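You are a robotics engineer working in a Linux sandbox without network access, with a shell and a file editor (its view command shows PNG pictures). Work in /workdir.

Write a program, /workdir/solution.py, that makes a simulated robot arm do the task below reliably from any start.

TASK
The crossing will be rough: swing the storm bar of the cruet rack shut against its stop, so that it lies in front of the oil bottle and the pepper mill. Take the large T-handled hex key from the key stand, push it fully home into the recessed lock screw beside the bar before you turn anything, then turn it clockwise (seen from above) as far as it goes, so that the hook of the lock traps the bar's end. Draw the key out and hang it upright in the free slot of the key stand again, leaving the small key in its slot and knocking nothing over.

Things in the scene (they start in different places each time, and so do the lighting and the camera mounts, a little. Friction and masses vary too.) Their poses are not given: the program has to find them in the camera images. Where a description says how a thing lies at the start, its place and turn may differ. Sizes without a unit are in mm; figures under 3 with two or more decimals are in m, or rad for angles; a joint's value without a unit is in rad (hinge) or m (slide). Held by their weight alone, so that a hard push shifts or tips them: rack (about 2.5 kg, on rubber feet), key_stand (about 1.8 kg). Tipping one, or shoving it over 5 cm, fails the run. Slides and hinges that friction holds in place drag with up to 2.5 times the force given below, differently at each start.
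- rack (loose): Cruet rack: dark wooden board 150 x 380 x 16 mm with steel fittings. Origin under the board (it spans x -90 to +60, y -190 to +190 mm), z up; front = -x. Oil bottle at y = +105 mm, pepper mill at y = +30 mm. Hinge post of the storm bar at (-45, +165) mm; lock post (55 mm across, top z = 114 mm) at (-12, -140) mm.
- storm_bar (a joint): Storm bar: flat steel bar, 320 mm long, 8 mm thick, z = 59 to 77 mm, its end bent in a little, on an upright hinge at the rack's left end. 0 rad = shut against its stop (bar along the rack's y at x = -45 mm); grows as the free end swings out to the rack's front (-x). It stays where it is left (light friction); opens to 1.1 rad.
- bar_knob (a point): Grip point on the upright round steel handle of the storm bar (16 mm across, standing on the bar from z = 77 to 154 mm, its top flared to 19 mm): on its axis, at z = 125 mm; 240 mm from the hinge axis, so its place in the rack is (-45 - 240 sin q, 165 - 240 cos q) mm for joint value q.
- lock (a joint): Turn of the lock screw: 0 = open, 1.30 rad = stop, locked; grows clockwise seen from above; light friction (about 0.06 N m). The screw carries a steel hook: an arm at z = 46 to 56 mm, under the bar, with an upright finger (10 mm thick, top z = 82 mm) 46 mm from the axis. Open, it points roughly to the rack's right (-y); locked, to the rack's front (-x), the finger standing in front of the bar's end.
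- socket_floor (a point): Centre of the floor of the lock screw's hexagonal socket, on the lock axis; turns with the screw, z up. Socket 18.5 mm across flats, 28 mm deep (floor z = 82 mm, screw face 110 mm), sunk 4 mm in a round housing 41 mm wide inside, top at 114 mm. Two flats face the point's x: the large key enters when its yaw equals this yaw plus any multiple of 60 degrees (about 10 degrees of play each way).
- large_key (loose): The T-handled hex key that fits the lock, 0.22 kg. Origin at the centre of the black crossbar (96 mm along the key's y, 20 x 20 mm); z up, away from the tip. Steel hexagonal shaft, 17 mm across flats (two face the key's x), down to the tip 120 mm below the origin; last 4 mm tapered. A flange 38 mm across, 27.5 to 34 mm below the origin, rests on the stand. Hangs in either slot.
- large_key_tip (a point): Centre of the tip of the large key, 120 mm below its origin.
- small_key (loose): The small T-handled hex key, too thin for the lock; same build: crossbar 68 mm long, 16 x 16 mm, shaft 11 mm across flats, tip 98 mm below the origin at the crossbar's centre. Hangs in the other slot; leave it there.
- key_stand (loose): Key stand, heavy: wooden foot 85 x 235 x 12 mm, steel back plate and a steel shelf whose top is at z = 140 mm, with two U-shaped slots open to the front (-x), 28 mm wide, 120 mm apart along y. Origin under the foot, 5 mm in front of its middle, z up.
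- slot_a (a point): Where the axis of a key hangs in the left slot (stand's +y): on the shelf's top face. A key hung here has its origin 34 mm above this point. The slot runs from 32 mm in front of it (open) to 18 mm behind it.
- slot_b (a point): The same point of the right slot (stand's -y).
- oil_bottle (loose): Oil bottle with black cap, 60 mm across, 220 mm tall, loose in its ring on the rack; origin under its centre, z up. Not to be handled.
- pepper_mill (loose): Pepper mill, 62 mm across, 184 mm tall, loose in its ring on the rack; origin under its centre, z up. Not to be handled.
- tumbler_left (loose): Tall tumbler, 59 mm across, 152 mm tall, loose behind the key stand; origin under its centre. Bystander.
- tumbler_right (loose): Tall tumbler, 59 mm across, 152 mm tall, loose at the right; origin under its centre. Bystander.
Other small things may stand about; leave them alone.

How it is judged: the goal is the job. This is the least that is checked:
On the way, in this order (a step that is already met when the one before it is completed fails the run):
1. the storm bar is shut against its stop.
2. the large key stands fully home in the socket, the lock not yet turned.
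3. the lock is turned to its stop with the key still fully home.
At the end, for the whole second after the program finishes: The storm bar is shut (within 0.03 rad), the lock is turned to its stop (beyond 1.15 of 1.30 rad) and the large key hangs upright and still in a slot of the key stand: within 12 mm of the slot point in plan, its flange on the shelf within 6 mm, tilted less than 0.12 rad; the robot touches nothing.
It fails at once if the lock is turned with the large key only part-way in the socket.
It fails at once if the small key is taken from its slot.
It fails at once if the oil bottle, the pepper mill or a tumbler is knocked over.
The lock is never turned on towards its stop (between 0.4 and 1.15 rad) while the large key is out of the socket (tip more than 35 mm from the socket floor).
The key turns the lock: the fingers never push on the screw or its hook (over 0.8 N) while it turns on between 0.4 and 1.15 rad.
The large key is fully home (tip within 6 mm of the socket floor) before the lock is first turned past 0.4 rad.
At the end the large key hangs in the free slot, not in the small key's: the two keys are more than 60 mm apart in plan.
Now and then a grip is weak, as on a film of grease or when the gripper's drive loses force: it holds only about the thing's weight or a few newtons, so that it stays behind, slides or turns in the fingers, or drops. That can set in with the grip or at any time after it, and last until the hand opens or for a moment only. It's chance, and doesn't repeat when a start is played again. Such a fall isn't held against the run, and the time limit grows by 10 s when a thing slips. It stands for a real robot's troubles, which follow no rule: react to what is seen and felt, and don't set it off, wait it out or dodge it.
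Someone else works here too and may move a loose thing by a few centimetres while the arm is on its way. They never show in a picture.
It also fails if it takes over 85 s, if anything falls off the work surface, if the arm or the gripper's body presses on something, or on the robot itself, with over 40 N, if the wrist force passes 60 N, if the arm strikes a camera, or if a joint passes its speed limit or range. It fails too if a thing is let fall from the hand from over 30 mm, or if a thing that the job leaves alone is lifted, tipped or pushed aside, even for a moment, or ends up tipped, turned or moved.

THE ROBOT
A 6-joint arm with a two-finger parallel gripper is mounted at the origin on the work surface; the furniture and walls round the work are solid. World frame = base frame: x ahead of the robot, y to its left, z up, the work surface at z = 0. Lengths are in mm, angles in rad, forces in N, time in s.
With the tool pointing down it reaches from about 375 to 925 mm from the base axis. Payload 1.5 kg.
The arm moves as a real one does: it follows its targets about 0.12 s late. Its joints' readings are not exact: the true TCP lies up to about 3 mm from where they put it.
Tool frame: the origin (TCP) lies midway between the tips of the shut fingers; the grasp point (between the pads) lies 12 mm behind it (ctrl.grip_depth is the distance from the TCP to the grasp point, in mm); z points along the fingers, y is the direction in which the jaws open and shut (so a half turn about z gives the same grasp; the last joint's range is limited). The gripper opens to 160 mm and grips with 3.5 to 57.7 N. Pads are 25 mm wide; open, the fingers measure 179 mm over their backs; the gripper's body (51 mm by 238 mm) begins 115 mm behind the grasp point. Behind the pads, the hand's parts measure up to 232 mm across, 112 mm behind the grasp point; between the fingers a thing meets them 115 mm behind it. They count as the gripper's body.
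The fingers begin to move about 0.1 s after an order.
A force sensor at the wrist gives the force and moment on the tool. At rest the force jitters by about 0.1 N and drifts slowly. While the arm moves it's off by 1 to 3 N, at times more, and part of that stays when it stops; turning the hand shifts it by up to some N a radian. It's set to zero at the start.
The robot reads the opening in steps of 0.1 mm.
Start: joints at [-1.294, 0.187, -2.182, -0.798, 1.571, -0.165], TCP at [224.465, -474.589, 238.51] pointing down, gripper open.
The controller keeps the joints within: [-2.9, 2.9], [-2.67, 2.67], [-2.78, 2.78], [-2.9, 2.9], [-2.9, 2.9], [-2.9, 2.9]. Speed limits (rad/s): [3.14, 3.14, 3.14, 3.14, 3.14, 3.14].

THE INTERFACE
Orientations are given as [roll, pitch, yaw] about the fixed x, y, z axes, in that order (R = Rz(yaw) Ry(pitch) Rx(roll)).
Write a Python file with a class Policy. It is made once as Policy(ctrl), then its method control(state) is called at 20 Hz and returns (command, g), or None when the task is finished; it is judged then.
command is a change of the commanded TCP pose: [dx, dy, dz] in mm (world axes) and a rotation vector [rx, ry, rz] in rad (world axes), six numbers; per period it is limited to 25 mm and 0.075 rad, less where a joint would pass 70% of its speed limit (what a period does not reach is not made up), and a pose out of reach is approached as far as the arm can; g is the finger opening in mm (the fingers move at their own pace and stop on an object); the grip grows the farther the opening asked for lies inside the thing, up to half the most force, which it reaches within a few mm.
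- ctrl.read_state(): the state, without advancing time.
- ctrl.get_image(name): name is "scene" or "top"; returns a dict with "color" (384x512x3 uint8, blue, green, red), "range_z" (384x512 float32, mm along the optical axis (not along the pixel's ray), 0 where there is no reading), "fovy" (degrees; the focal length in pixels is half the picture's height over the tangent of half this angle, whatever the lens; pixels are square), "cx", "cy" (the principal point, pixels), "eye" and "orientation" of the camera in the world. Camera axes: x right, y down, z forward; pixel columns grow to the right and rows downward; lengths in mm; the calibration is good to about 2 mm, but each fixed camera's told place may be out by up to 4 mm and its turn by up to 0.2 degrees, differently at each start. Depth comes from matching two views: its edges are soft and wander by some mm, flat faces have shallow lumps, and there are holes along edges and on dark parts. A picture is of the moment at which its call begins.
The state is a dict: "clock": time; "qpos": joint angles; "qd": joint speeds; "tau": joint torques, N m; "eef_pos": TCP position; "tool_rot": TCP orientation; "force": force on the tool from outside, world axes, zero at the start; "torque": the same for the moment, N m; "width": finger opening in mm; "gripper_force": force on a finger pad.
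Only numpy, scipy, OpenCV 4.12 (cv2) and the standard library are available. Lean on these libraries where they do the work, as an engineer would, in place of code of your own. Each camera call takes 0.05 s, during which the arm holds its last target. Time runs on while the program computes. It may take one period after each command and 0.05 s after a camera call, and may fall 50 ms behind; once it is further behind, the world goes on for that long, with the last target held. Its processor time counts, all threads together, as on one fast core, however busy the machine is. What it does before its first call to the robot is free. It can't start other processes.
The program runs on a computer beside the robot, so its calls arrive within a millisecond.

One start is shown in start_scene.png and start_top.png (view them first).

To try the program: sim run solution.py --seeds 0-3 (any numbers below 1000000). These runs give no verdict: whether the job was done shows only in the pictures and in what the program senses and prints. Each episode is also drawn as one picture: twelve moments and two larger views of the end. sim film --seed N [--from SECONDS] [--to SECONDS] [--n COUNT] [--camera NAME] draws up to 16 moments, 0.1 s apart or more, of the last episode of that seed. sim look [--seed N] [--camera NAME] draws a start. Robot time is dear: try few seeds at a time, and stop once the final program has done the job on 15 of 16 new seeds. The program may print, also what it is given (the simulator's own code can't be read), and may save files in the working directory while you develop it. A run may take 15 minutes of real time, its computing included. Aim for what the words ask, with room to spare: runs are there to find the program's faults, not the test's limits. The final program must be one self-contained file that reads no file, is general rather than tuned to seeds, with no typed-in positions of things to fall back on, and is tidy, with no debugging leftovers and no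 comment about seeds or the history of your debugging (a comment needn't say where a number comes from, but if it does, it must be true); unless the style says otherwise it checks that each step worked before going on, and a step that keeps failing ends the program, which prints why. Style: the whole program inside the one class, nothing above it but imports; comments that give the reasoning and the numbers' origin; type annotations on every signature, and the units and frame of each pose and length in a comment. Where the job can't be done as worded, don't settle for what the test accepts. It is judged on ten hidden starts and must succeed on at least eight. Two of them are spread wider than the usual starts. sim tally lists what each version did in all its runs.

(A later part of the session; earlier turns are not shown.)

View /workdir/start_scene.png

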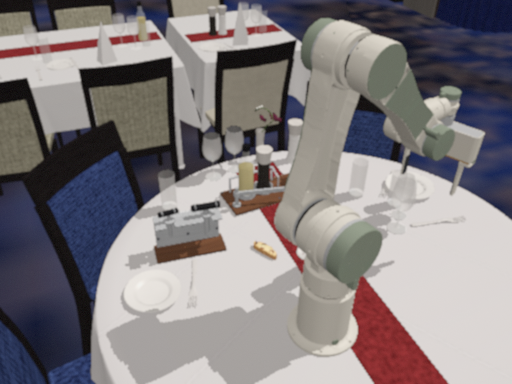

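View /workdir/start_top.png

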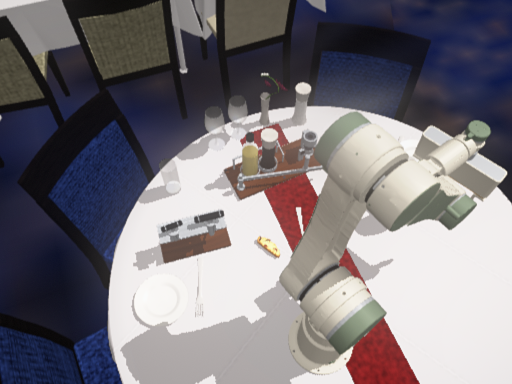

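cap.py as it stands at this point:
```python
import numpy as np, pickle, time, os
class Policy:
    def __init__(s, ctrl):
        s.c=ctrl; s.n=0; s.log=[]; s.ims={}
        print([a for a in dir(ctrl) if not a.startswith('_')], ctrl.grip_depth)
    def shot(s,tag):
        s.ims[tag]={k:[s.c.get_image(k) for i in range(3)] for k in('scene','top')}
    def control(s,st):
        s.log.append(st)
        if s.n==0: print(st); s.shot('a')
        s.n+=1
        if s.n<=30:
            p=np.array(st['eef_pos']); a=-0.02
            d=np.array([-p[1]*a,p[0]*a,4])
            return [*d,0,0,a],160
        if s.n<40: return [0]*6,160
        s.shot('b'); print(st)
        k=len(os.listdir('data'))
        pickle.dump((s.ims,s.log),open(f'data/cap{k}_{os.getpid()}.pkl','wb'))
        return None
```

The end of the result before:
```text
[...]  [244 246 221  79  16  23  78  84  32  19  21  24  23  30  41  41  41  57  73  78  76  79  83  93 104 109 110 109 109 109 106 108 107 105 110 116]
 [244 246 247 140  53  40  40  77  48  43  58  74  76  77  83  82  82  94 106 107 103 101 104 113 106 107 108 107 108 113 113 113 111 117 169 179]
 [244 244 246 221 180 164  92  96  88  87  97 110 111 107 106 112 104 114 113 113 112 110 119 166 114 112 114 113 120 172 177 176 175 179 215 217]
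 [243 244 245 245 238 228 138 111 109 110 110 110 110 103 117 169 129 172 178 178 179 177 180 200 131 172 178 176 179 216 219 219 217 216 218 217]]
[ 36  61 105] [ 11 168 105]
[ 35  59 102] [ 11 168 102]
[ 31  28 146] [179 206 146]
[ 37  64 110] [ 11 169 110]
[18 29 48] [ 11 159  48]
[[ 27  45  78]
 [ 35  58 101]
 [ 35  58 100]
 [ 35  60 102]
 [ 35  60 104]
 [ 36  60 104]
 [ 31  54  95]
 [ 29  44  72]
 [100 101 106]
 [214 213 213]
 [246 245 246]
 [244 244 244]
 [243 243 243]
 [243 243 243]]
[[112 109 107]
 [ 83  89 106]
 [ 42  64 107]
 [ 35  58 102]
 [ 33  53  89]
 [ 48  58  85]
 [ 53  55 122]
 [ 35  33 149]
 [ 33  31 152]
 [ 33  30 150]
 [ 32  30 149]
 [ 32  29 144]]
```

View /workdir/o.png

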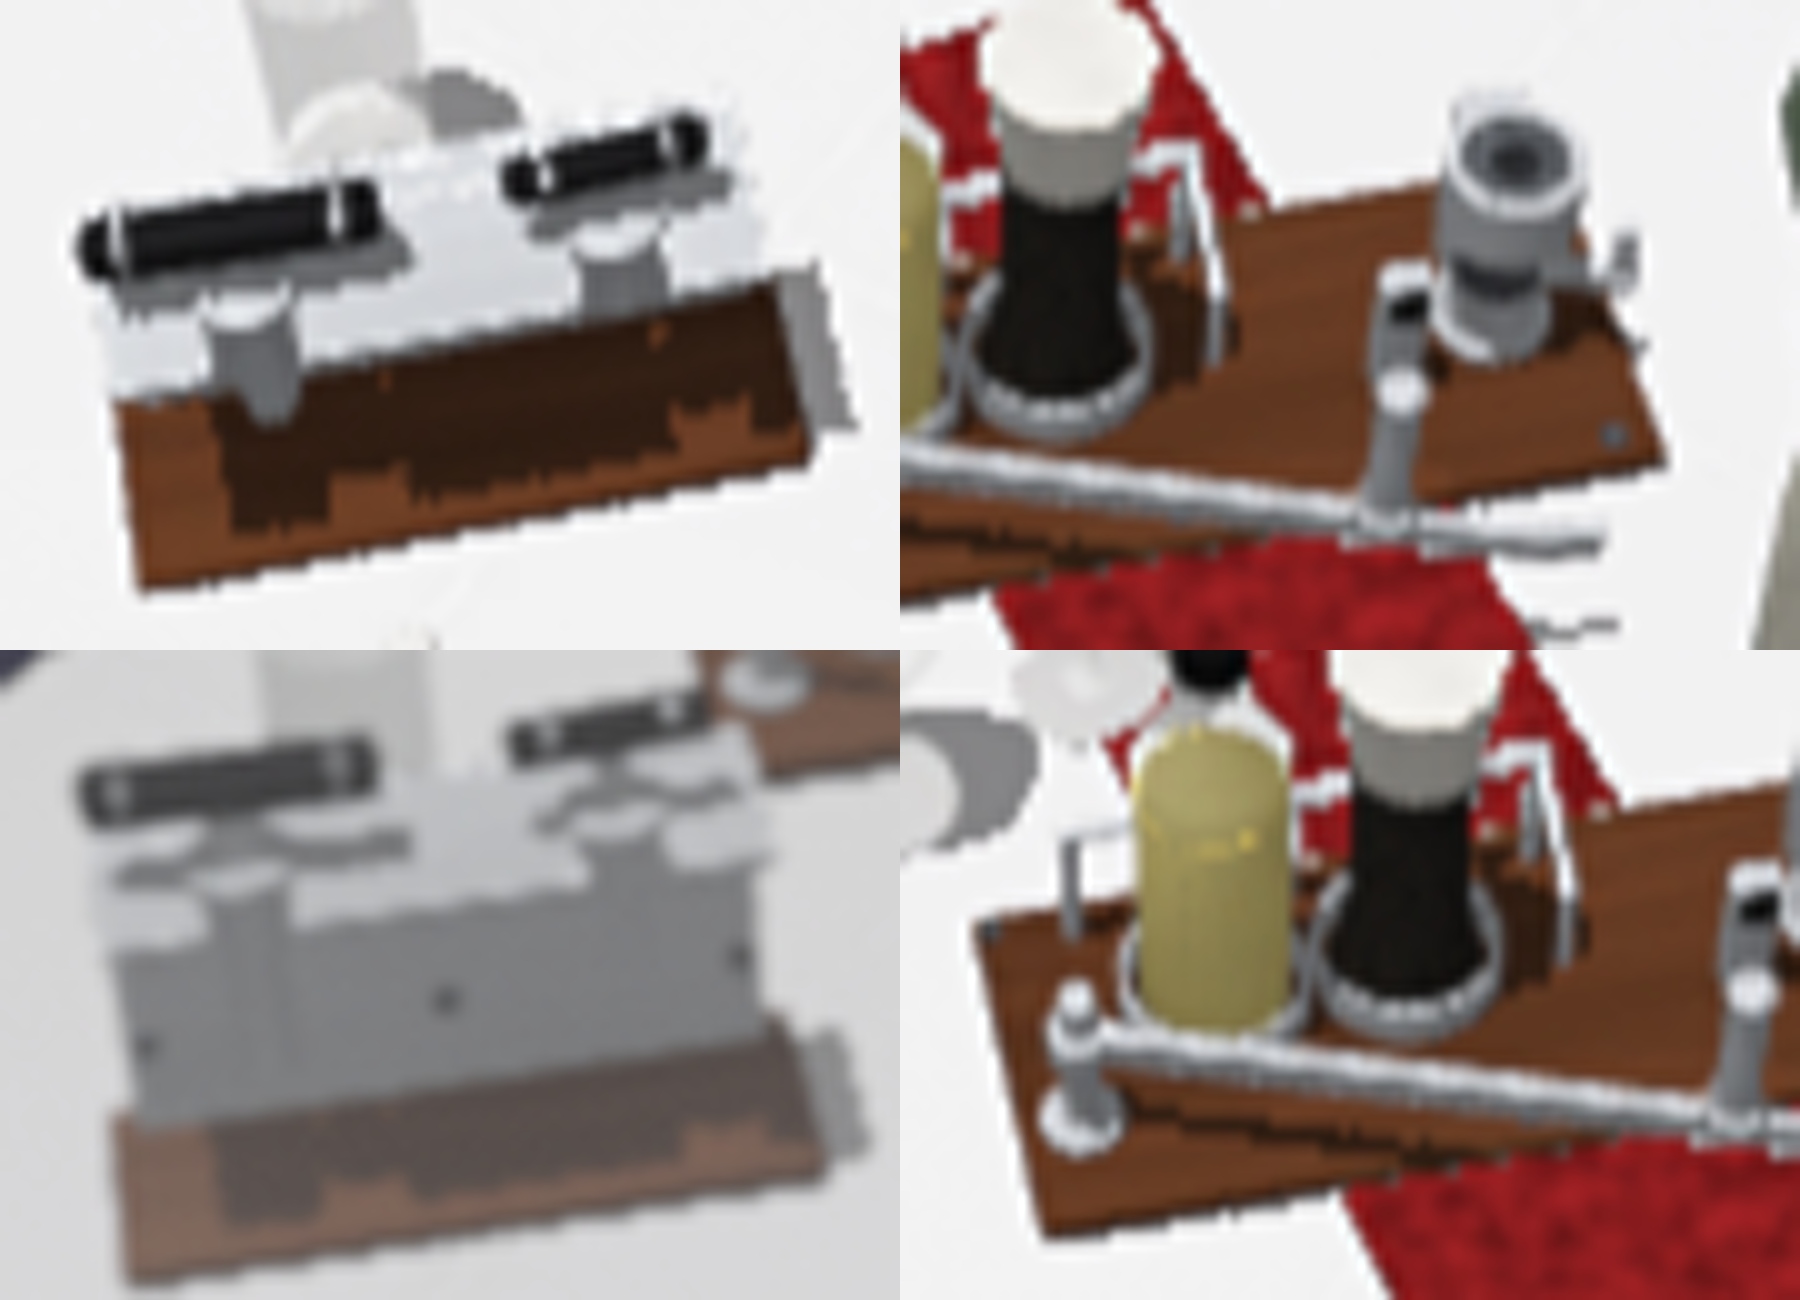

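```bash
cd /workdir; sed -i "s/print(st); s.shot('a')/pass/; s/s.shot('b'); print(st)/s.shot('b')/; /print(\[a/d" cap.py; for s in 1 7 11; do sim run cap.py --seeds $s | head -2; done; ls data
```

```bash
cd /workdir; cat > per.py <<'E'
import cv2
import numpy as np
from scipy.ndimage import map_coordinates
from scipy.optimize import least_squares
from scipy.spatial.transform import Rotation
class Per:
    shift=np.zeros(3)
    def make_view(self, shots):
        first = shots[0]
        depths = np.array([s["range_z"] for s in shots])
        readings = (depths > 0).sum(0)
        depth = np.where(readings > 0, depths.sum(0) / np.maximum(readings, 1), np.nan)
        rows, cols = depth.shape
        focal = rows / 2 / np.tan(np.radians(first["fovy"]) / 2)
        lens = np.array([[focal, 0, first["cx"]], [0, focal, first["cy"]], [0, 0, 1]])
        matrix = lens @ Rotation.from_euler("xyz", first["orientation"]).as_matrix().T
        v, u = np.mgrid[:rows, :cols]
        rays = np.dstack([u, v, np.ones_like(u)]) @ np.linalg.inv(matrix).T
        eye = first["eye"] + self.shift
        return {"colour": np.mean([s["color"] for s in shots], 0, dtype=np.float32),
                "points": eye + rays * depth[..., None], "matrix": matrix, "eye": eye}
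    @staticmethod
    def project(view, points):
        h = (points - view["eye"]) @ view["matrix"].T
        return h[..., :2] / h[..., 2:]
    @staticmethod
    def place(pose, local):
        c, s = np.cos(pose[2]), np.sin(pose[2])
        return np.asarray(local, float) @ np.array([[c, s, 0], [-s, c, 0], [0, 0, 1]]) + [pose[0], pose[1], 0]
    @staticmethod
    def sample(image, pixels):
        p = pixels.astype(np.float32)
        return cv2.remap(image.astype(np.float32), p[..., 0], p[..., 1], cv2.INTER_LINEAR)
    @staticmethod
    def box(x, y, z):
        return np.array([[a, b, c] for a in x for b in y for c in z], float)
    def search(self, view, evidence, z, size, centre, reach, yaws, cell, border):
        n = int((reach + np.hypot(*size) / 2 + 2 * border) / cell)
        gx, gy = np.mgrid[-n:n + 1, -n:n + 1] * cell
        plan = self.sample(evidence, self.project(view, np.dstack([gx + centre[0], gy + centre[1], np.full(gx.shape, z)])))
        m = n - int(reach / cell)
        tx, ty = np.mgrid[-m:m + 1, -m:m + 1] * cell
        best, pose = -np.inf, np.zeros(3)
        for yaw in yaws:
            c, s = np.cos(yaw), np.sin(yaw)
            out = np.maximum(abs(c * tx + s * ty) - size[0] / 2, abs(c * ty - s * tx) - size[1] / 2)
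            mask = np.where(out < border, np.clip(-2 * out / cell, -1, 1), 0).astype(np.float32)
            _, score, _, (j, i) = cv2.minMaxLoc(cv2.matchTemplate(plan, mask, cv2.TM_CCORR))
            if score > best:
                best, pose = score, np.array([centre[0] + (i + m - n) * cell, centre[1] + (j + m - n) * cell, yaw])
        return pose, best * cell ** 2 / (size[0] * size[1])
    def fit_outline(self, view, shape, pose, inside, clear, colour):
        for span in (3.0, 2.0, 1.5):
            pixels = self.project(view, self.place(pose, shape))
            hull = cv2.convexHull(pixels.astype(np.float32), returnPoints=False)[:, 0]
            local, normal = [], []
            for a, b in zip(hull, np.roll(hull, -1)):
                edge = pixels[b] - pixels[a]
                length = np.linalg.norm(edge)
                for t in (np.arange(np.ceil(length)) + 0.5) / np.ceil(length):
                    local.append(shape[a] + t * (shape[b] - shape[a]))
                    normal.append([edge[1] / length, -edge[0] / length])
            local, normal = np.array(local), np.array(normal)
            start = self.project(view, self.place(pose, local))
            steps = np.arange(-span - 1.5, span + 1.6, 0.25)
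            profile = self.sample(colour, start[:, None] + steps[:, None] * normal[:, None]).reshape(len(start), len(steps), -1)
            slope = np.linalg.norm(profile[:, 4:] - profile[:, :-4], axis=2)
            steps = steps[2:-2]
            peak = steps[np.argmax(slope * (abs(steps) <= span), axis=1)]
            weight = slope ** 2 * (abs(steps - peak[:, None]) <= 1) + 1e-9
            found = start + ((weight @ steps) / weight.sum(1))[:, None] * normal
            good = ((self.sample(inside, (found - 1.5 * normal)[None])[0] > 0.5)
                    & (self.sample(clear, (found + 2 * normal)[None])[0] > 0.5))
            if good.sum() < 12: return pose, 0
            def miss(p):
                return np.sum((self.project(view, self.place(p, local[good])) - found[good]) * normal[good], axis=1)
            fit = least_squares(miss, pose, loss="cauchy", f_scale=0.4, x_scale=[1, 1, 0.01])
            pose = fit.x
        self.dbg.append((start, found[good]))
        spread = 0.4*np.sqrt(np.diag(np.linalg.inv(fit.jac.T @ fit.jac+1e-9*np.eye(3))))
        return pose, (good.sum(), np.median(abs(fit.fun)).round(2), spread.round(4))
    def wood(self, view):
        hue, sat, _ = cv2.split(cv2.cvtColor(view["colour"] / 255, cv2.COLOR_BGR2HSV))
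        z = view["points"][..., 2]
        low = (z < 45) & (z>-25)
        wood = (hue > 9) & (hue < 36) & (sat > 0.25) & low
        return wood, ~wood & (z<35)
    def find_board(self, view, kind, near=None, rack=None):
        size, off, top = ((150, 380), -15, 16) if kind == 'rack' else ((85, 235), 5, 12)
        wood, clear = self.wood(view)
        ev = wood.astype(np.float32) - clear
        if rack is not None:
            cv2.fillConvexPoly(ev, self.project(view, self.place(rack, [[-100,-200,8],[70,-200,8],[70,200,8],[-100,200,8]])).round().astype(np.int32), 0)
        if near is None: pose, score = self.search(view, ev, top/2, size, (550, 0), 600, np.arange(-1.3, 1.3, 0.06), 6, 18)
        else: pose, score = self.search(view, ev, top/2, size, self.place(near,[off,0,0]), 80, near[2]+np.arange(-0.3, 0.31, 0.05), 4, 18)
        pose[:2] = self.place(pose, [-off, 0, 0])[:2]
        c=pose.copy()
        pose, q = self.fit_outline(view, self.box((off - size[0] / 2, off + size[0] / 2), (-size[1] / 2, size[1] / 2), (0, top)), pose, wood, clear, view["colour"])
        print(kind, c.round(2), round(score,2), pose.round(3), q)
        return pose
    def find_key(self, view, stand):
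        val = view["colour"].max(2)
        z = view["points"][..., 2]
        near = self.sample(val, self.project(view, self.place(stand, np.dstack([*np.mgrid[-20:21:2,-110:111:2],np.full((21,111),174)]))))
        black = np.percentile(near, 5); white=np.percentile(near,90)
        dark = (val < black + 0.22*(white-black))
        ev = np.where(dark, np.where(z<110,0,1), -1).astype(np.float32)
        res=[self.search(view, ev, 174, (20, 96), self.place(stand,[0,y,0]), 20, stand[2]+np.arange(-0.9, 0.91, 0.06), 2, 6) for y in (60,-60)]
        pose, score = max(res, key=lambda r: r[1])
        a=np.linspace(0,2*np.pi,16,endpoint=False)
        shape=np.array([[r*np.cos(t),y,174+r*np.sin(t)] for t in a for y,r in((-48,6),(-44,10),(44,10),(48,6))])
        c=pose.copy()
        pose,q=self.fit_outline(view, shape, pose, dark, ~dark, np.minimum(val, black+0.55*(white-black)))
        d=pose[:2]-stand[:2]; cs,sn=np.cos(stand[2]),np.sin(stand[2])
        print('key',black,white,[round(r[1],2) for r in res],c.round(2),pose.round(3),q,'local',np.round([cs*d[0]+sn*d[1],cs*d[1]-sn*d[0],pose[2]-stand[2]],2))
        return pose
if __name__=='__main__':
    import pickle,glob,time
    np.set_printoptions(suppress=True,linewidth=200)
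    out=[]
    for f in sorted(glob.glob('data/cap*')):
        ims,_=pickle.load(open(f,'rb')); row=[]
        for cam in('top','scene'):
            p=Per(); p.dbg=[]; t=time.time(); v=p.make_view(ims['b'][cam]); print(f,cam)
            r=p.find_board(v,'rack'); s=p.find_board(v,'stand',rack=r); k=p.find_key(v,s); print(time.time()-t)
            P=v['points']; m=(abs(P[...,2])<12)&(P[...,0]>200)&(P[...,0]<800)&(abs(P[...,1])<500); print('table z',np.median(P[m][:,2]))
            im=cv2.resize(v['colour'].astype('uint8'),None,fx=4,fy=4,interpolation=cv2.INTER_CUBIC)
            for a,b in p.dbg:
                for x in a: cv2.circle(im,tuple(((x+.5)*4).astype(int)),0,(255,0,0),-1)
                for x in b: cv2.circle(im,tuple(((x+.5)*4).astype(int)),1,(0,255,0),-1)
            row.append(im[130*4:260*4,110*4:350*4])
        out.append(np.hstack(row))
    cv2.imwrite('o.png',np.vstack(out))
E
python3 per.py
```

View /workdir/o.png

```text
seed 1: ran (3.55 s)
  peaks (forces smoothed over 0.04 s; joint_speed as a share of its limit): {'wrist_N': 3.3, 'joint_speed': 0.13}
seed 7: ran (3.55 s)
  peaks (forces smoothed over 0.04 s; joint_speed as a share of its limit): {'wrist_N': 3.31, 'joint_speed': 0.13}
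seed 11: ran (3.55 s)
  peaks (forces smoothed over 0.04 s; joint_speed as a share of its limit): {'wrist_N': 3.31, 'joint_speed': 0.13}
cap0_901.pkl
cap1_1176.pkl
cap2_1196.pkl
cap3_1216.pkl
```

```text
data/cap0_901.pkl top
rack [ 666.64 -135.27   -0.22] 0.61 [ 670.259 -137.478   -0.198] (np.int64(152), np.float64(0.25), array([0.3112, 0.3107, 0.0023]))
stand [461.12 217.09  -0.22] 1.12 [463.141 215.049  -0.197] (np.int64(106), np.float64(0.18), array([0.2413, 0.2941, 0.0036]))
key 26.52132 240.6914 [1.2, 0.71] [470.87 273.89  -0.26] [472.07  275.261  -0.231] (np.int64(76), np.float64(0.17), array([0.2835, 0.6738, 0.0105])) local [-3.01 60.8  -0.03]
0.14122843742370605
table z 3.732385764028777
data/cap0_901.pkl scene
rack [ 654.64 -135.27   -0.22] 0.26 [ 660.22  -139.024   -0.201] (np.int64(55), np.float64(0.17), array([0.6269, 0.6121, 0.0088]))
stand [1052.   -430.58    1.16] 0.35 [1052.003 -430.584    1.16 ] 0
key 98.34131 152.58334 [0.7, 0.01] [1011.   -400.62    1.64] [ 983.789 -396.788    1.579] (np.int64(16), np.float64(0.24), array([4.3658, 1.0478, 0.0479])) local [ 3.74 76.04  0.42]
0.1210947036743164
table z -1.5682820019527526
data/cap1_1176.pkl top
rack [606.7  -75.02   0.2 ] 0.65 [610.326 -77.306   0.179] (np.int64(155), np.float64(0.3), array([0.2928, 0.3077, 0.0021]))
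stand [545.   342.2   -0.04] 1.12 [549.714 344.237  -0.032] (np.int64(112), np.float64(0.22), array([0.2528, 0.3857, 0.0038]))
key 22.044598 224.49414 [0.7, 1.19] [545.77 284.27  -0.15] [545.319 284.819  -0.143] (np.int64(75), np.float64(0.24), array([0.2833, 0.6217, 0.0115])) local [ -2.47 -59.53  -0.11]
0.12676668167114258
table z -4.625356649689593
data/cap1_1176.pkl scene
rack [612.7  -75.02   0.2 ] 0.41 [618.295 -81.319   0.179] (np.int64(114), np.float64(0.17), array([0.4342, 0.384 , 0.0039]))
stand [545.   342.2   -0.04] 1.27 [556.187 340.392  -0.032] (np.int64(105), np.float64(0.16), array([0.2923, 0.4473, 0.0044]))
key 29.838541 160.40234 [0.47, 0.91] [548.3  286.42  -0.15] [549.092 280.685  -0.282] (np.int64(64), np.float64(0.56), array([0.6838, 0.5859, 0.0275])) local [ -5.21 -59.9   -0.25]
0.13440513610839844
table z -3.3731687914564645
data/cap2_1196.pkl top
rack [ 642.93 -145.5    -0.1 ] 0.65 [ 644.365 -147.875   -0.11 ] (np.int64(163), np.float64(0.27), array([0.2692, 0.3412, 0.0021]))
stand [527.   221.9    0.02] 1.15 [528.404 220.7     0.033] (np.int64(110), np.float64(0.15), array([0.2301, 0.3087, 0.0035]))
key 20.759115 238.71875 [0.92, 0.64] [512.41 278.67   0.27] [517.662 279.156   0.521] (np.int64(54), np.float64(0.5), array([0.5479, 0.4739, 0.0174])) local [-8.79 58.78  0.49]
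0.1320970058441162
table z -3.3428923473375107
data/cap2_1196.pkl scene
rack [ 630.93 -151.5    -0.1 ] 0.38 [ 636.916 -150.57    -0.109] (np.int64(92), np.float64(0.18), array([0.6657, 0.3871, 0.0057]))
stand [1130.   -136.58    1.16] 0.32 [1130.003 -136.584    1.16 ] 0
key 88.41179 91.90885 [0.04, 0.06] [1165.01 -144.54    1.22] [1165.011 -144.544    1.22 ] 0 local [  6.68 -35.27   0.06]
0.11474847793579102
table z 0.389334255375843
data/cap3_1216.pkl top
rack [612.81 -80.39  -0.16] 0.57 [613.836 -84.404  -0.189] (np.int64(163), np.float64(0.27), array([0.3029, 0.3301, 0.0023]))
stand [545.1  353.01   0.2 ] 1.11 [547.031 352.751   0.174] (np.int64(112), np.float64(0.14), array([0.2281, 0.334 , 0.0033]))
key 20.991535 239.9948 [1.02, 0.58] [530.65 427.85   0.17] [530.644 428.981   0.182] (np.int64(49), np.float64(0.22), array([0.5187, 0.5268, 0.0193])) local [-2.96 77.91  0.01]
0.127516508102417
table z -7.630117960935991
data/cap3_1216.pkl scene
rack [612.81 -80.39  -0.16] 0.36 [617.083 -85.623  -0.187] (np.int64(103), np.float64(0.16), array([0.5277, 0.3389, 0.0046]))
stand [539.1  353.01   0.2 ] 1.23 [549.128 352.535   0.186] (np.int64(101), np.float64(0.16), array([0.327 , 0.4083, 0.0052]))
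key 26.076498 162.0866 [0.7, 0.52] [530.05 427.5    0.13] [533.359 430.849   0.226] (np.int64(50), np.float64(0.19), array([0.6157, 0.5967, 0.0268])) local [-1.04 79.88  0.04]
0.12907004356384277
table z 2.3917010977601194
```

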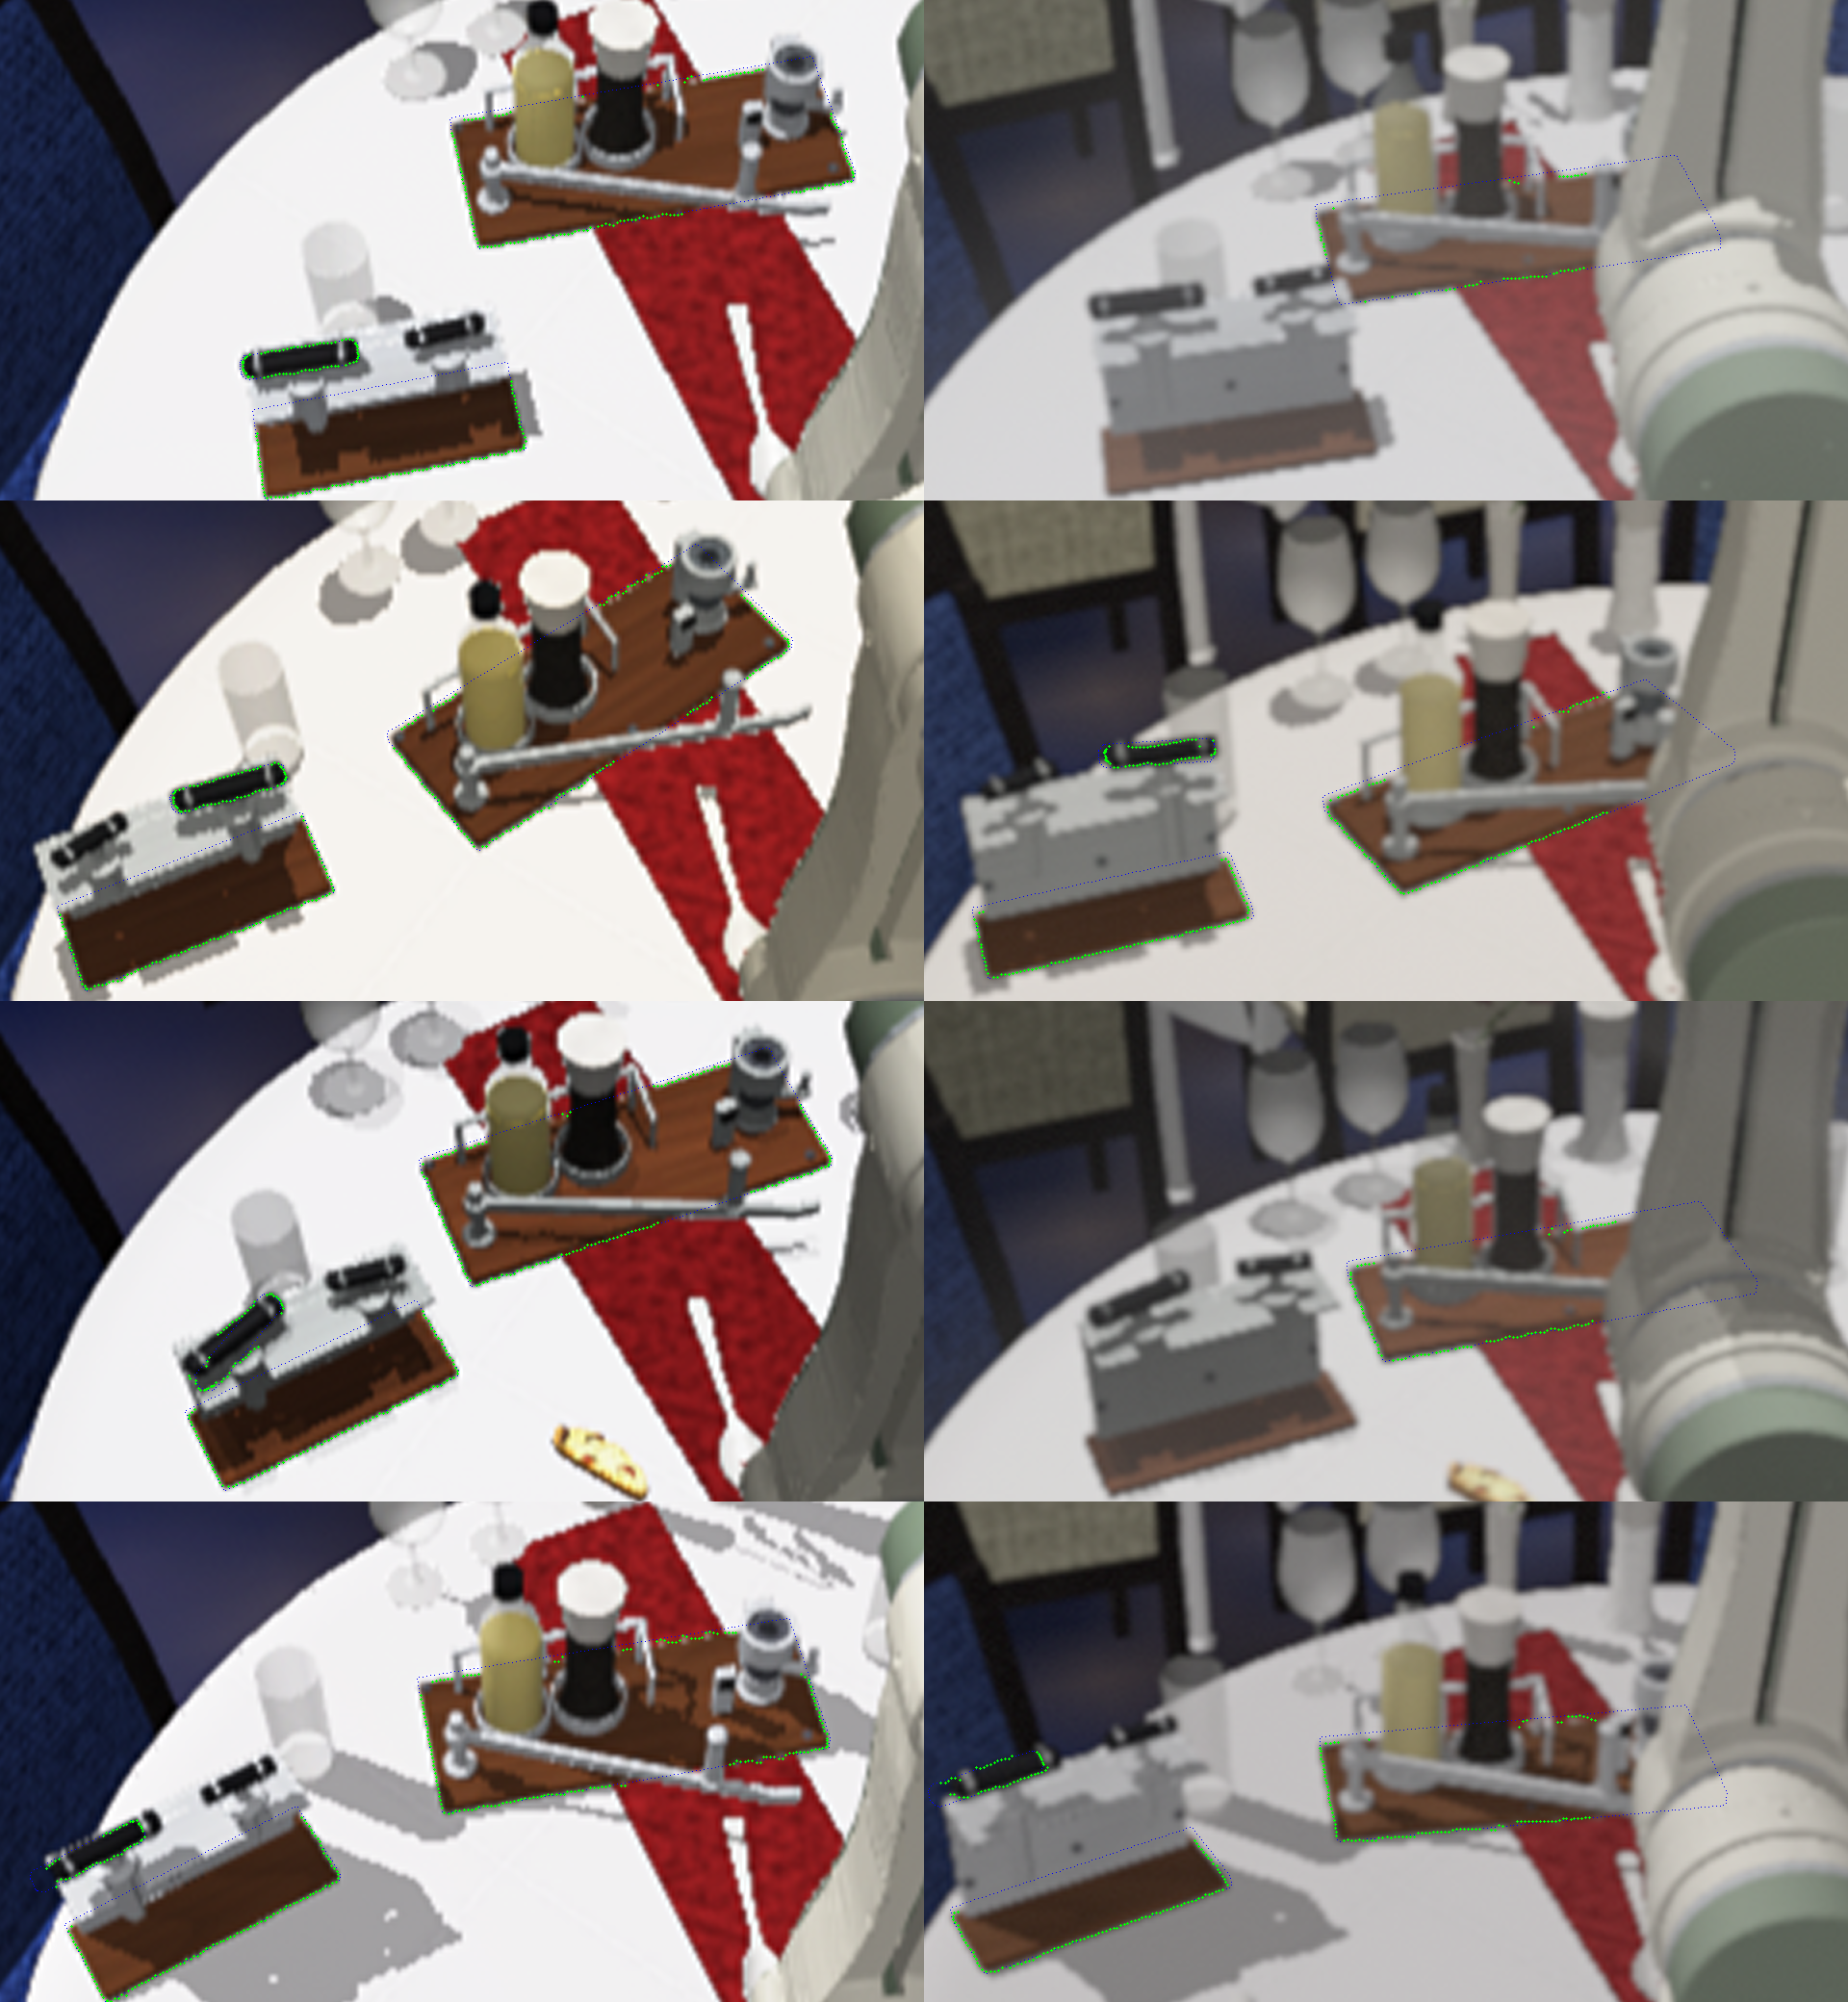

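```bash
cd /workdir; cat > exp.py <<'E'
import sys, os, pickle
sys.path.insert(0,'/workdir')
import numpy as np, cv2
from scipy.spatial.transform import Rotation
from scipy.optimize import minimize
from per import Per
np.set_printoptions(suppress=True,precision=3,linewidth=200)
class Policy(Per):
    def __init__(s, ctrl):
        s.ctrl=ctrl; s.dbg=[]; s.log=[]; s.shots=[]; s.tag=''; s.opening=160.; s.g=s.job(); s.shift=np.zeros(3)
    def control(s,st):
        s.st=st
        try:
            out=next(s.g); s.log.append((s.tag,st,s.aim.copy(),s.opening)); return out
        except StopIteration:
            pickle.dump((s.log,s.shots),open(f'data/exp{len(os.listdir("data"))}.pkl','wb')); return None
    def look(s,n=2):
        sh=[s.ctrl.get_image('top') for i in range(n)]; s.shots.append((s.tag,sh,[s.ctrl.get_image('scene')])); return s.make_view(sh)
    def rot(s,p): return Rotation.from_euler('xyz',[np.pi,0,p[3]])
    def step(s,p):
        d=np.r_[p[:3]-s.aim[:3],(s.rot(p)*s.rot(s.aim).inv()).as_rotvec()]; s.aim=np.array(p,float); yield d,s.opening
    def wait(s,n):
        for i in range(n): yield from s.step(s.aim)
    def move(s,p,v=400):
        p=np.array(p,float); a=s.aim.copy(); L=np.linalg.norm(p[:3]-a[:3])
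        T=max(1.57*L/v,1.57*abs(p[3]-a[3])/1.4,np.sqrt(4.9*L/1200),0.15); n=int(np.ceil(T/.05))
        for i in range(1,n+1): yield from s.step(a+(p-a)*(1-np.cos(np.pi*i/n))/2)
    def trim(s):
        yield from s.wait(6)
        e=s.aim[:3]-s.st['eef_pos']; r=(s.rot(s.aim)*Rotation.from_euler('xyz',s.st['tool_rot']).inv()).as_rotvec()
        print('trim',s.tag,e,r)
        yield np.r_[e,r],s.opening
        yield from s.wait(5)
    def force(s,n=3):
        F=[]
        for i in range(n):
            yield from s.wait(1); F.append(np.r_[s.st['force'],s.st['torque']])
        return np.mean(F,0)
    def feel(s,d,dist,v,lim):
        f0=yield from s.force(); d=np.array(d,float)
        for i in range(int(dist/v*20)):
            yield from s.step(s.aim+np.r_[d*v/20,0])
            if -(s.st['force']-f0[:3])@d>lim:
                hit=s.st['eef_pos'].copy(); yield from s.step(s.aim-np.r_[d*max(0,(s.aim[:3]-hit)@d),0]); return hit
    def squeeze(s,ax,wmin):
        f0=yield from s.force()
        while s.opening>wmin:
            s.opening-=0.7; yield from s.wait(1)
            f=(s.st['force']-f0[:3])@ax
            if abs(f)>1.0 or s.st['gripper_force']>2:
                w=s.st['width']; p=s.st['eef_pos'].copy(); s.opening=w; yield from s.wait(4); return w,f,p
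    def job(s):
        s.aim=np.r_[s.st['eef_pos'],s.st['tool_rot'][2]]
        yield from s.move([-60,-540,340,-1.57]); yield from s.wait(2)
        s.tag='look'; v=s.look(); rack=s.find_board(v,'rack'); stand=s.find_board(v,'stand',rack=rack); key=s.find_key(v,stand)
        lock=s.place(rack,[-12,-140,0]); ex=np.array([np.cos(rack[2]),np.sin(rack[2]),0]); ey=np.array([-ex[1],ex[0],0])
        s.opening=85
        yield from s.move([*lock[:2],300,rack[2]]); yield from s.wait(2)
        s.tag='hover'; v=s.look(); s.find_board(v,'rack',near=rack)
        yield from s.move([*lock[:2],135,rack[2]]); yield from s.trim()
        v=s.look(); s.find_board(v,'rack',near=rack)
        yield from s.move([*lock[:2],100,rack[2]],60); yield from s.wait(4)
        s.tag='py'; w,f,p=yield from s.squeeze(ey,50); off=-np.sign(f)*(w-55)/2; print('y',w,f,off,(p-lock)@ey)
        yield from s.move(s.aim+np.r_[ey*off,0]); yield from s.wait(4)
        s.opening=62; yield from s.wait(6)
        s.tag='py2'; w,f,p=yield from s.squeeze(ey,50); print('y2',w,f,(p-lock)@ey)
        s.opening=w+6; yield from s.wait(4)
        c=s.aim[:3].copy()
        yield from s.move([*c[:2],130,rack[2]]); s.opening=130
        yield from s.move([*(c+ex*22)[:2],130,rack[2]-np.pi/2]);yield from s.trim()
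        s.look()
        yield from s.move(s.aim-[0,0,30,0],60); yield from s.wait(4)
        s.tag='px'; w,f,p=yield from s.squeeze(ex,70); print('x',w,f,(p-lock)@ex-(w-55)/2)
        c=c+ex*((p-c)@ex-(w-55)/2); print('cam shift',c-lock, 'table',np.nanmedian(v['points'][...,2][abs(v['points'][...,2])<12]))
        s.opening=w+10; yield from s.wait(4)
        yield from s.move(s.aim+[0,0,35,0]); s.opening=0
        yield from s.move([*(c-ex*24)[:2],130,rack[2]]); yield from s.wait(25)
        s.tag='pz'; h=yield from s.feel([0,0,-1],25,8,2); print('z',h); yield from s.wait(8)
        s.tag='tostand'
        yield from s.move(s.aim+[0,0,200,0]); s.opening=60
        sh=(c-lock)*[1,1,0]
        k=key[:2]+sh[:2]
        yield from s.move([*k,330,key[2]-np.pi/2]); s.tag='stand'; s.look()
        yield from s.move([*k,215,key[2]-np.pi/2]); yield from s.trim(); s.look()
        yield from s.move([*k,156,key[2]-np.pi/2],100); yield from s.wait(4)
        s.tag='grip'; s.opening=5; yield from s.wait(20); s.look(); print(s.st)
        s.tag='lift'; yield from s.move(s.aim+[0,0,150,0],200); yield from s.wait(6); s.look(); print(s.st)
        s.tag='carry'; ky=rack[2]+0.5
        yield from s.move([*c[:2],306,ky-np.pi/2]); s.look()
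        yield from s.move([*c[:2],224,ky-np.pi/2]); yield from s.trim(); s.look()
        s.tag='insert'; h=yield from s.feel([0,0,-1],50,8,4); print('ins',h); yield from s.wait(10); s.look(); print(s.st)
E
sim run exp.py --seeds 0
```

```text
seed 0: ran (40.38 s, 0.12 s of it while the program computed)
  peaks (forces smoothed over 0.04 s; joint_speed as a share of its limit): {'wrist_N': 7.24, 'joint_speed': 0.59}
  printed:
    rack [ 666.64 -135.27   -0.22] 0.61 [ 670.266 -137.449   -0.198] (np.int64(150), np.float64(0.27), array([0.332, 0.314, 0.003]))
    stand [461.12 217.09  -0.22] 1.12 [463.146 215.088  -0.197] (np.int64(105), np.float64(0.18), array([0.241, 0.3  , 0.004]))
    key 26.536621 240.64844 [1.19, 0.72] [470.86 273.93  -0.26] [472.094 275.26   -0.231] (np.int64(75), np.float64(0.16), array([0.281, 0.658, 0.011])) local [-2.97 60.76 -0.03]
    rack [ 666.27 -137.45   -0.2 ] 0.29 [ 671.129 -137.977   -0.192] (np.int64(92), np.float64(0.14), array([0.657, 0.299, 0.005]))
    trim hover [-1.05   2.134 -2.132] [0.001 0.002 0.   ]
    rack [ 666.27 -137.45   -0.2 ] 0.34 [ 670.761 -137.948   -0.194] (np.int64(98), np.float64(0.13), array([0.591, 0.296, 0.005]))
    y 60.907 1.234736093287745 -2.9534999999999982 1.2903753187058569
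    y2 62.03699999999999 0.09628895613543702 0.5247607844805617
    trim py2 [ 1.081 -0.253  1.201] [-0.002  0.     0.   ]
    x 108.028 -2.036210780393726 -4.309289075274073
    cam shift [ -4.807  -2.047 100.   ] table 3.5479992201436517
    z [ 603.285 -269.462  113.124]
    trim stand [-1.128 -0.29  -0.854] [-0.     0.002  0.   ]
    {'clock': 30.425, 'qpos': array([ 0.369,  0.413, -2.233, -1.075,  1.571,  2.17 ]), 'qd': array([-0.   , -0.   , -0.   , -0.001,  0.001, -0.001]), 'tau': array([  2.5  , -40.675,  13.172,  -5.191,   0.153,   0.013]), 'eef_pos': array([466.792, 273.234, 155.591]), 'tool_rot': array([ 3.141, -0.001, -1.801]), 'force': array([1.06 , 0.023, 0.214]), 'torque': array([ 0.034, -0.133, -0.008]), 'gripper_force': 28.813442587852478, 'width': 19.887999999999998}
    {'clock': 32.075, 'qpos': array([ 0.369,  0.105, -2.025, -0.557,  1.571,  2.17 ]), 'qd': array([-0.002,  0.005,  0.01 ,  0.   , -0.003, -0.001]), 'tau': array([  2.245, -27.067,  25.869,  -5.179,   0.131,  -0.032]), 'eef_pos': array([465.755, 272.871, 304.753]), 'tool_rot': array([ 3.139, -0.002, -1.801]), 'force': array([ 0.909, -0.239, -1.976]), 'torque': array([-0.019, -0.034, -0.012]), 'gripper_force': 28.81665587425232, 'width': 19.887999999999998}
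    trim carry [ 0.208 -0.126  0.025] [ 0.001  0.    -0.001]
    ins [ 626.745 -274.038  207.333]
    {'clock': 38.925, 'qpos': array([-0.54 ,  0.545, -1.733, -0.708,  1.573,  0.729]), 'qd': array([ 0.   , -0.001,  0.002,  0.004, -0.002,  0.001]), 'tau': array([ -5.474, -52.366,  18.755,  -3.818,  -1.417,   0.07 ]), 'eef_pos': array([ 626.513, -274.255,  207.12 ]), 'tool_rot': array([-3.14 ,  0.001, -1.269]), 'force': array([1.552, 3.216, 5.017]), 'torque': array([ 1.094, -0.432, -0.015]), 'gripper_force': 28.83515864610672, 'width': 19.887999999999998}
seed 0 drawn, picture: /workdir/pics/film_5_0.png
1 run
```

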